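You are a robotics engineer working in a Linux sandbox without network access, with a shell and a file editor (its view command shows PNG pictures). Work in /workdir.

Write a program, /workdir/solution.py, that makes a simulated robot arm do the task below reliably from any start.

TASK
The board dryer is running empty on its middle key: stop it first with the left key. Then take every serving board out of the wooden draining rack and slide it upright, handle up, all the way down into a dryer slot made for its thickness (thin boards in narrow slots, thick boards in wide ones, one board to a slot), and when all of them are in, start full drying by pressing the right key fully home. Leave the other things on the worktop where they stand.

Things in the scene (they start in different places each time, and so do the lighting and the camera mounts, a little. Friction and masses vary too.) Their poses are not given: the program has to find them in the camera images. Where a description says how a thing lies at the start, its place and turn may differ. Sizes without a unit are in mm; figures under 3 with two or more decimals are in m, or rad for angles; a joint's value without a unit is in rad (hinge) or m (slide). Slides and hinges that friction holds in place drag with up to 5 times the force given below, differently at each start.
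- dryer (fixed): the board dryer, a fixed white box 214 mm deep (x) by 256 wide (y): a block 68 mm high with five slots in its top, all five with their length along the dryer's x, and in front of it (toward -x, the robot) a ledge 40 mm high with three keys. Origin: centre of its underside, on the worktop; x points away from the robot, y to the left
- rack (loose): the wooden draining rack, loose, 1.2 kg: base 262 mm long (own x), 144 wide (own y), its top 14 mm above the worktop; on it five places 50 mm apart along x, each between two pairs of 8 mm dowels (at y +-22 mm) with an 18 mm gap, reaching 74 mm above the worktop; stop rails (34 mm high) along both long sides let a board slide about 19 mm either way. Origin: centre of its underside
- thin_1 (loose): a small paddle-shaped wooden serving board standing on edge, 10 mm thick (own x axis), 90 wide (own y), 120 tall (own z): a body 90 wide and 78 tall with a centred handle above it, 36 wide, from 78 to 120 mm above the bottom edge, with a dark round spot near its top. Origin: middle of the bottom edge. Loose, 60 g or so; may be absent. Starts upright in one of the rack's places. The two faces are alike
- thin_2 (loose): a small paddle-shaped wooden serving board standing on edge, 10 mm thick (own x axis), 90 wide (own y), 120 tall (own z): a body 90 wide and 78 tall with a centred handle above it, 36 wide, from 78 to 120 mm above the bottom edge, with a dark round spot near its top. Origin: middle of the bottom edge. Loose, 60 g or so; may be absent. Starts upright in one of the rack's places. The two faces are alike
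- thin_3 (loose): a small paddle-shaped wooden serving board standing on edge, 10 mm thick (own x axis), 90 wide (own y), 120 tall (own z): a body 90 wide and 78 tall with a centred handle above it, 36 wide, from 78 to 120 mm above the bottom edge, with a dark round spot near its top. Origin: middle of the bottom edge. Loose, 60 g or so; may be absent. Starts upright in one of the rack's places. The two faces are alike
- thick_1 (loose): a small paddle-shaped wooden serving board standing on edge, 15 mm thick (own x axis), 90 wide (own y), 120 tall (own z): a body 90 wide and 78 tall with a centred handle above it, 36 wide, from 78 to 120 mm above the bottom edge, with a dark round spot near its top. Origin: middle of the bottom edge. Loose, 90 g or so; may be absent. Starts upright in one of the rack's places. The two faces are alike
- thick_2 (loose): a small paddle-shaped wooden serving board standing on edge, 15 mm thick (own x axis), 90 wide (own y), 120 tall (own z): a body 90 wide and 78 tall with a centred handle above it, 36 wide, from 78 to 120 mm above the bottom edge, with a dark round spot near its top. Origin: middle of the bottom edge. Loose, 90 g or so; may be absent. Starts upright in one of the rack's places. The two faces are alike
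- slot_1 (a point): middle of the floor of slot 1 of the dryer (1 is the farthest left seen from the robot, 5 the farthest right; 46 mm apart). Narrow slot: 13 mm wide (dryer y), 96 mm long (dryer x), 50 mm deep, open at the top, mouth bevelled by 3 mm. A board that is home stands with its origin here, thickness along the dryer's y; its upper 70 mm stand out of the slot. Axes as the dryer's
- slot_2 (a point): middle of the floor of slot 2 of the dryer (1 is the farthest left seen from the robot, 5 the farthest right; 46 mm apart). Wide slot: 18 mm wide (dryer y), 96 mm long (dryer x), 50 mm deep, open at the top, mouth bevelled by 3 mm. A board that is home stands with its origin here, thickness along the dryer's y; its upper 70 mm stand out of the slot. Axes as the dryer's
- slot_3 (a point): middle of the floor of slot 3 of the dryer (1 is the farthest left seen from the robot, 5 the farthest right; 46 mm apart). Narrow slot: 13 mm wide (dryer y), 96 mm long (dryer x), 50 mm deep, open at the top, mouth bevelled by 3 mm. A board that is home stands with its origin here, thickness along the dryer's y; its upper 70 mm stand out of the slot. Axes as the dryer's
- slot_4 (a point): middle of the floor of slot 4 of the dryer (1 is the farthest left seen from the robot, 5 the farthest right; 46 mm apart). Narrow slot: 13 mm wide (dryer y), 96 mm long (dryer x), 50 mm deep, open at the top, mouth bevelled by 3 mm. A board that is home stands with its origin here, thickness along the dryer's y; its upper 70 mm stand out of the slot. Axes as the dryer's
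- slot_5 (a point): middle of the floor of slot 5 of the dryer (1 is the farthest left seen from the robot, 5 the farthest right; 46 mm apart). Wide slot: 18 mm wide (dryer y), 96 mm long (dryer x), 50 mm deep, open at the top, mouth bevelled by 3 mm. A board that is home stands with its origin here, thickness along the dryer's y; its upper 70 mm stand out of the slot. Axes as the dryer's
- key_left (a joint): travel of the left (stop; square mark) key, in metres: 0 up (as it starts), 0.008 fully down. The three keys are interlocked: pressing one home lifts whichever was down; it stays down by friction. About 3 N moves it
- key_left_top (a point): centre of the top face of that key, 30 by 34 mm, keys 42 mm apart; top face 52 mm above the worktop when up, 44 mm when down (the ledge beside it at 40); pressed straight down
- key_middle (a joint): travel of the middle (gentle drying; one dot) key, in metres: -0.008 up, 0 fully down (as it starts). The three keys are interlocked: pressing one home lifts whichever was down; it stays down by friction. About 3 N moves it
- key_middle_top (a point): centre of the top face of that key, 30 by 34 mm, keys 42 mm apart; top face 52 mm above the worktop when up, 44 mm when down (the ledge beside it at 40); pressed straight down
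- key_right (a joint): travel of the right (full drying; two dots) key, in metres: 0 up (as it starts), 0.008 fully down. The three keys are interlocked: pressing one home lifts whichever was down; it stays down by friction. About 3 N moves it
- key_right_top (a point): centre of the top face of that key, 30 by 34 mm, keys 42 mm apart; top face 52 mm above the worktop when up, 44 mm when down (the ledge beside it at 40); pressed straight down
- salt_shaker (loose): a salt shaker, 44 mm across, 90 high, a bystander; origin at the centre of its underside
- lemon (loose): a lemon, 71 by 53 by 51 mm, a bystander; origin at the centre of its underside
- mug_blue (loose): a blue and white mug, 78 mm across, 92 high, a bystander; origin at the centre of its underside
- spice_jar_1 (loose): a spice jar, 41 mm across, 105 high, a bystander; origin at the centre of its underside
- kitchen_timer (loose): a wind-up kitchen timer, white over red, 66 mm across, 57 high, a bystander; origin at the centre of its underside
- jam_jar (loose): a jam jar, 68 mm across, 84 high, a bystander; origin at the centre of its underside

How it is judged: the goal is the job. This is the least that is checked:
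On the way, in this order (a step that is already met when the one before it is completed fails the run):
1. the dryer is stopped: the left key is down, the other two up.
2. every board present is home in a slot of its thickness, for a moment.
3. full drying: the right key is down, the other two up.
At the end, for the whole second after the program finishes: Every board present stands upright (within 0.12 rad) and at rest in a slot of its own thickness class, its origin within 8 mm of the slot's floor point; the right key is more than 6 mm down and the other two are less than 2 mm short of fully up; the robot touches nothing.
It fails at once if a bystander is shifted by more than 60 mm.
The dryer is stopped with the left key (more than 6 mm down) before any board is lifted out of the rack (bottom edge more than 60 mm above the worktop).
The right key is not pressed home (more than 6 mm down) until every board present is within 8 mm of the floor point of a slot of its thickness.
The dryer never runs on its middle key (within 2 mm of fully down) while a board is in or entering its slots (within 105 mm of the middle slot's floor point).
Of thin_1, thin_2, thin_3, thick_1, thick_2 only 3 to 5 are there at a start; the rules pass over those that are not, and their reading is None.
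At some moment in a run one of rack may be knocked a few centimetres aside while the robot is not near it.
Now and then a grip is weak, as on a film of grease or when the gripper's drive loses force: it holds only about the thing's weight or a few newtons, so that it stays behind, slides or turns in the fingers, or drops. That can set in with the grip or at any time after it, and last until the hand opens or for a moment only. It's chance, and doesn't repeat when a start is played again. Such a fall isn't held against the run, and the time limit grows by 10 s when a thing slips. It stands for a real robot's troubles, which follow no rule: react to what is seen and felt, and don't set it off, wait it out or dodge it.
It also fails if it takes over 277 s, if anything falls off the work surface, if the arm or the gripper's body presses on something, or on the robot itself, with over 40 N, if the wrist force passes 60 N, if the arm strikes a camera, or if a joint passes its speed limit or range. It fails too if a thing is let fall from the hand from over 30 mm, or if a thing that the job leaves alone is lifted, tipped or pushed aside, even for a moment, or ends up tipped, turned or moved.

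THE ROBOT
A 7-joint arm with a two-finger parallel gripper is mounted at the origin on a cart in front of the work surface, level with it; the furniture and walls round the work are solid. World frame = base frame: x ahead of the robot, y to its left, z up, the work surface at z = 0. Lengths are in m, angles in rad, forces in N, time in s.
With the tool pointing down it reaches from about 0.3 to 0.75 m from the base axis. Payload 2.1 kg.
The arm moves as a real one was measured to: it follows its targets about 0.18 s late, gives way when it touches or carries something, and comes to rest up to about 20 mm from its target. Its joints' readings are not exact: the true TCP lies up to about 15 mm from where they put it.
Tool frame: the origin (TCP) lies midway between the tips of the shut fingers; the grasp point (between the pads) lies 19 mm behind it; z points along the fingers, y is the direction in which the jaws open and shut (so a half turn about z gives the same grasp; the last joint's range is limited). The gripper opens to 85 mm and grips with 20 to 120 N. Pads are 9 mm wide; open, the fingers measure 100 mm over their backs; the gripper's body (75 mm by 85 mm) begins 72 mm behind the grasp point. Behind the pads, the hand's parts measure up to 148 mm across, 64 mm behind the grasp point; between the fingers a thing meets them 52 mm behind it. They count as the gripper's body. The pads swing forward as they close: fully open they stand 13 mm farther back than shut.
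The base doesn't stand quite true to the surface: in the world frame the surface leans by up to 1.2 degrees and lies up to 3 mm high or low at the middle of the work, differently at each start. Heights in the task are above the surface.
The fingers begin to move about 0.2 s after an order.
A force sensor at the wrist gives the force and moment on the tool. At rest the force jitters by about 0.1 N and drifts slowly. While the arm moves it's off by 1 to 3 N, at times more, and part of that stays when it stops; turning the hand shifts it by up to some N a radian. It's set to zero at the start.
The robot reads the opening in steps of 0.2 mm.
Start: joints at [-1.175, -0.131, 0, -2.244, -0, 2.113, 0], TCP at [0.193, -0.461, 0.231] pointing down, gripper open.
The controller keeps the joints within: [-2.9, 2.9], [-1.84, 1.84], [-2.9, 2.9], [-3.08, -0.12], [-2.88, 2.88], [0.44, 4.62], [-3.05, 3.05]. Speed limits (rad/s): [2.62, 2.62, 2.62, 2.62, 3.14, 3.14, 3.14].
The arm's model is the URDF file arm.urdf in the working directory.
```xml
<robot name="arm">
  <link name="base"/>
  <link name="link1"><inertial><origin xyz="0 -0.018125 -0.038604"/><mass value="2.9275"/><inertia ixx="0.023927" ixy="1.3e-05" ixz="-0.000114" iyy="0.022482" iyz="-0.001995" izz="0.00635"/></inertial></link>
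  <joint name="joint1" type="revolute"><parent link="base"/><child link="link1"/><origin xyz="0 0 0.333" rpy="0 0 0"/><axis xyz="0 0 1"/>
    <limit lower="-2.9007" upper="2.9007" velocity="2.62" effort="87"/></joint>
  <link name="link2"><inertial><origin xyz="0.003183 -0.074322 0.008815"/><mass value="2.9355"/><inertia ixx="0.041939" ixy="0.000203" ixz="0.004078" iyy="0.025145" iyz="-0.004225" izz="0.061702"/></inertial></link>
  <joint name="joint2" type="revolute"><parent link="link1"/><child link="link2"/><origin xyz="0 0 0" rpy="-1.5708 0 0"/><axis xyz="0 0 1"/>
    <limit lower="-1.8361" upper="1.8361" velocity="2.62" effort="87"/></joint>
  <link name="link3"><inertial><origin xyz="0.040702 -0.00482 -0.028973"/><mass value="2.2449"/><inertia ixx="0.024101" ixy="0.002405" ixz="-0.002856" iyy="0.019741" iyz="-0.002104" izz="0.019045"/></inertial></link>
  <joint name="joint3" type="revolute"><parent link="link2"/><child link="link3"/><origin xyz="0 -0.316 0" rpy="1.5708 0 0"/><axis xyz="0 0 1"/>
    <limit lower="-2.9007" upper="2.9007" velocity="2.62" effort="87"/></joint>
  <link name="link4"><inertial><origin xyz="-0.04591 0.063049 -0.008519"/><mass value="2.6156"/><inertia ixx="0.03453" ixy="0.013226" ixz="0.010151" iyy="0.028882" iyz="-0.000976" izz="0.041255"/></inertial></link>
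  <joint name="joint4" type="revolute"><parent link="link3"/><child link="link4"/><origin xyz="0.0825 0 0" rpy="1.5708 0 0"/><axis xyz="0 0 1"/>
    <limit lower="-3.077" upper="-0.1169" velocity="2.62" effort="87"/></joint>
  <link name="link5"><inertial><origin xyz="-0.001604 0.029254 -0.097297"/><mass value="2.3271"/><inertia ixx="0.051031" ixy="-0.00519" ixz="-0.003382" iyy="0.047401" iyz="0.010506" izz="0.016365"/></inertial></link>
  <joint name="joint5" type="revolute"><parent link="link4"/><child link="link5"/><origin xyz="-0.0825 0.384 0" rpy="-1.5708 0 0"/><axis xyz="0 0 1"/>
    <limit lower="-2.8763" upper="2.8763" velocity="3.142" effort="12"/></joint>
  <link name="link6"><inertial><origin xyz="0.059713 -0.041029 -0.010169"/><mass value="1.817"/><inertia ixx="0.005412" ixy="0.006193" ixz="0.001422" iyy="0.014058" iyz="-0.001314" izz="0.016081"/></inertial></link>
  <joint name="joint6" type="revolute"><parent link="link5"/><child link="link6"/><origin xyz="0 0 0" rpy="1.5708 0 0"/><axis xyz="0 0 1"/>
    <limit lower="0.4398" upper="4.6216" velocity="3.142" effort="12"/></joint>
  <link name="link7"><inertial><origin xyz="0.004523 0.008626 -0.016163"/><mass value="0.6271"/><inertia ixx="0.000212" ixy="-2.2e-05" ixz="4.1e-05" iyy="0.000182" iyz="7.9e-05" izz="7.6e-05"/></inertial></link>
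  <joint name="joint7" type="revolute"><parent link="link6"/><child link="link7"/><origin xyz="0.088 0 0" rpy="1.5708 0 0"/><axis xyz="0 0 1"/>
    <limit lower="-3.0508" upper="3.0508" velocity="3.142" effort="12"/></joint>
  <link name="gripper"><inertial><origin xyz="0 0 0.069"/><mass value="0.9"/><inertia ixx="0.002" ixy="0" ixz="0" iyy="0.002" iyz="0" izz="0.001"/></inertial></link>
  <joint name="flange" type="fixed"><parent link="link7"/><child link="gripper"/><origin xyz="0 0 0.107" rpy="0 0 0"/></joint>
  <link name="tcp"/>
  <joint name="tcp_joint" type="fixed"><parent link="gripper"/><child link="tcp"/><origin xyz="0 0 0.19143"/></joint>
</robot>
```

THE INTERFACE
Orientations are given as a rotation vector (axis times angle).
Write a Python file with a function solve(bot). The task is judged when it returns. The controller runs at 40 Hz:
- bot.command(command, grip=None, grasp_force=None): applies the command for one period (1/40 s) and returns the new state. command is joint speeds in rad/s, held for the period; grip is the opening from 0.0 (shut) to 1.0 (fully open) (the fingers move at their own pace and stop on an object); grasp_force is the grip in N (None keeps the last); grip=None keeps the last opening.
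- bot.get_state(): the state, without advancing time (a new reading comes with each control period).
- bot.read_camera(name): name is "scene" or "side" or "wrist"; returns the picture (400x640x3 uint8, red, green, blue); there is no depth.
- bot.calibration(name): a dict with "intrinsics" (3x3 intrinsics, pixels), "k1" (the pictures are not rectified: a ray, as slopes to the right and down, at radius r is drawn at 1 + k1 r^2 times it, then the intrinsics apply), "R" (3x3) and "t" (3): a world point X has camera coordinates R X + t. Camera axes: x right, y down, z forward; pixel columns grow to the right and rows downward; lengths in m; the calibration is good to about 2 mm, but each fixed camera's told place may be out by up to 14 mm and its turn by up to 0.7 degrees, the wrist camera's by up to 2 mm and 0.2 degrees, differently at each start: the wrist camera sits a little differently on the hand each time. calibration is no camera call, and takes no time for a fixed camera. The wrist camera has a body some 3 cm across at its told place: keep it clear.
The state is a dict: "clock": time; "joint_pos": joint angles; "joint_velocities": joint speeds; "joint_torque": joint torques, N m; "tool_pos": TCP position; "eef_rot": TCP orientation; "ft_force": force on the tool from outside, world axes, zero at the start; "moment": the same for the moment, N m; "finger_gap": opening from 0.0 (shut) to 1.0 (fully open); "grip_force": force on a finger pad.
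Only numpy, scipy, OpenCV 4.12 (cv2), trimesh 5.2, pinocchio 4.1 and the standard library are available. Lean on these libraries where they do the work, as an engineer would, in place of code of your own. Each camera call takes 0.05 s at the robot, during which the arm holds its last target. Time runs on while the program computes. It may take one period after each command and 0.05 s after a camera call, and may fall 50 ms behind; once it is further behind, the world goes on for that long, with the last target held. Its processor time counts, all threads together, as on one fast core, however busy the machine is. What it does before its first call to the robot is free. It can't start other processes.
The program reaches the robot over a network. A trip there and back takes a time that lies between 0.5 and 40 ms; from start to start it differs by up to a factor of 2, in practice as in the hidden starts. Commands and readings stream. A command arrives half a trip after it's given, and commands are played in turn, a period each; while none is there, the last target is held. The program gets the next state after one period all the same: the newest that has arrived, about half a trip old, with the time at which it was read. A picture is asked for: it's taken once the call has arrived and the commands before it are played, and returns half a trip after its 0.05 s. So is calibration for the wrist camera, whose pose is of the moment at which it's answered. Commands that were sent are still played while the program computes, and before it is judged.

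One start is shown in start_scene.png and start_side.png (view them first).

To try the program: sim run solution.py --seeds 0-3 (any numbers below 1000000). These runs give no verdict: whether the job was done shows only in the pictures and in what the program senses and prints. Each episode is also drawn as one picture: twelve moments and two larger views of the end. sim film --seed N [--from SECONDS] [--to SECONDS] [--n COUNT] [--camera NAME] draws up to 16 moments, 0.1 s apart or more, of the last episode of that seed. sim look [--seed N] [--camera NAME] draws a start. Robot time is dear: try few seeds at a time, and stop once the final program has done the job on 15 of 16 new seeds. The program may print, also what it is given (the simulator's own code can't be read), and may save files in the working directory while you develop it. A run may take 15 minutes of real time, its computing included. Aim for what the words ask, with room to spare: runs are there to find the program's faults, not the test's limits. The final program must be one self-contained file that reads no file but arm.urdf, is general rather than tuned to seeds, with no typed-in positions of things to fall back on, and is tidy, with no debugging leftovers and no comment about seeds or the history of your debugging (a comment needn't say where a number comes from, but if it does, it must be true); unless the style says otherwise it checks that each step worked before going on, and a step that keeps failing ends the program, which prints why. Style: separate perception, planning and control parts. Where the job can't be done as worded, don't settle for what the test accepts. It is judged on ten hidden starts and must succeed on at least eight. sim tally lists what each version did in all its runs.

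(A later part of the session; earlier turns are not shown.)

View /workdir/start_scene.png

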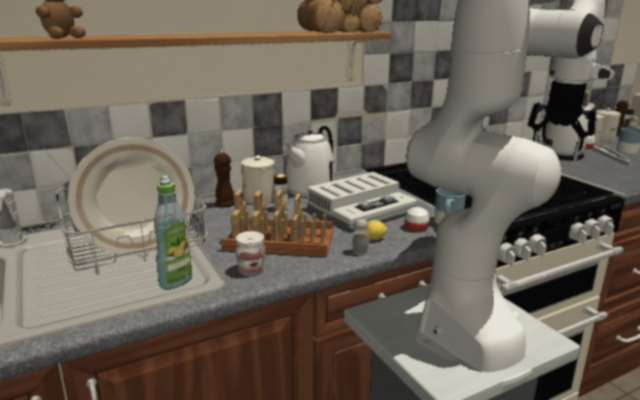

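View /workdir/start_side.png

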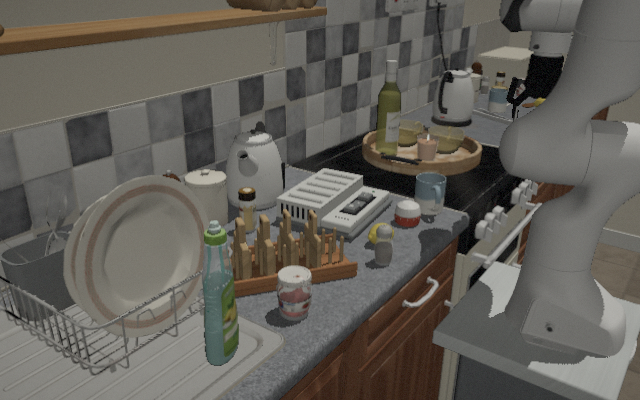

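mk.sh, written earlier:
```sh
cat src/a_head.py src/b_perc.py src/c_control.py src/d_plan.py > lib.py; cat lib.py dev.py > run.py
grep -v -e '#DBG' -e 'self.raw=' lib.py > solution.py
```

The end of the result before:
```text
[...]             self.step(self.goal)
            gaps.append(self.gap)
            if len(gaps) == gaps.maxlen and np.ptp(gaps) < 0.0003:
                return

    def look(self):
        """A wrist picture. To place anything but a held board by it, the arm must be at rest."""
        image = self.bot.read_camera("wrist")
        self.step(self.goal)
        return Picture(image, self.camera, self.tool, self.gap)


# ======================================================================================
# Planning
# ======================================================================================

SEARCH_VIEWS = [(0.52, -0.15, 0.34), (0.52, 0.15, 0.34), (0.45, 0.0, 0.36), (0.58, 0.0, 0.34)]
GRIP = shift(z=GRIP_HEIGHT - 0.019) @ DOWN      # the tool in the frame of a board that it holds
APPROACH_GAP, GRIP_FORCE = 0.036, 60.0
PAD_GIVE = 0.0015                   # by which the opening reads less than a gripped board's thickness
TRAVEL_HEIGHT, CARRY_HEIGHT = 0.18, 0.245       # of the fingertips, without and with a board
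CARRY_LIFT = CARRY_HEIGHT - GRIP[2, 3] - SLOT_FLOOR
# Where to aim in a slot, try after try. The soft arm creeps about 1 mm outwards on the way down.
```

```bash
cd /workdir && sh mk.sh; grep -n DBG solution.py; wc -l solution.py; time sim run solution.py --seeds 100-107
```

```text
1114 solution.py
seed 100: ran (123.35 s, 3.48 s of it while the program computed)
  peaks (forces smoothed over 0.04 s; joint_speed as a share of its limit): {'wrist_N': 21.34, 'joint_speed': 0.69}
  printed:
    Done: 5 boards are in the dryer and full drying is on.
seed 101: ran (108.62 s, 3.05 s of it while the program computed)
  peaks (forces smoothed over 0.04 s; joint_speed as a share of its limit): {'wrist_N': 21.27, 'joint_speed': 0.4}
  printed:
    The rack has moved.
    Done: 4 boards are in the dryer and full drying is on.
seed 102: ran (126.63 s, 3.71 s of it while the program computed)
  peaks (forces smoothed over 0.04 s; joint_speed as a share of its limit): {'wrist_N': 21.37, 'joint_speed': 0.41}
  printed:
    The board is not where it was seen: looking again.
    The rack has moved.
    Done: 5 boards are in the dryer and full drying is on.
seed 103: ran (114.35 s, 2.93 s of it while the program computed)
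  peaks (forces smoothed over 0.04 s; joint_speed as a share of its limit): {'wrist_N': 21.55, 'joint_speed': 0.63}
  printed:
    The rack has moved.
    The board caught on the slot's mouth: backing off.
    The board caught on the slot's mouth: backing off.
    The board caught on the slot's mouth: backing off.
    Done: 4 boards are in the dryer and full drying is on.
seed 104: ran (123.53 s, 3.63 s of it while the program computed)
  peaks (forces smoothed over 0.04 s; joint_speed as a share of its limit): {'wrist_N': 21.35, 'joint_speed': 0.64}
  printed:
    The rack has moved.
    Done: 5 boards are in the dryer and full drying is on.
seed 105: ran (108.92 s, 2.87 s of it while the program computed)
  peaks (forces smoothed over 0.04 s; joint_speed as a share of its limit): {'wrist_N': 21.45, 'joint_speed': 0.45}
  printed:
    The rack has moved.
    Done: 4 boards are in the dryer and full drying is on.
seed 106: ran (88.18 s, 2.12 s of it while the program computed)
  peaks (forces smoothed over 0.04 s; joint_speed as a share of its limit): {'wrist_N': 21.57, 'joint_speed': 0.39}
  printed:
    The rack has moved.
    Done: 3 boards are in the dryer and full drying is on.
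seed 107: ran (65.63 s, 2.63 s of it while the program computed)
  peaks (forces smoothed over 0.04 s; joint_speed as a share of its limit): {'wrist_N': 21.14, 'joint_speed': 0.64}
  printed:
    The board is not where it was seen: looking again.
    The rack has moved.
    Stopped: only 2 boards were found.
seed 100 drawn, picture: /workdir/pics/film_45_100.png
seed 101 drawn, picture: /workdir/pics/film_45_101.png
seed 102 drawn, picture: /workdir/pics/film_45_102.png
seed 103 drawn, picture: /workdir/pics/film_45_103.png
seed 104 drawn, picture: /workdir/pics/film_45_104.png
seed 105 drawn, picture: /workdir/pics/film_45_105.png
seed 106 drawn, picture: /workdir/pics/film_45_106.png
seed 107 drawn, picture: /workdir/pics/film_45_107.png
8 run

real	9m25.714s
user	0m0.069s
sys	0m0.014s
```

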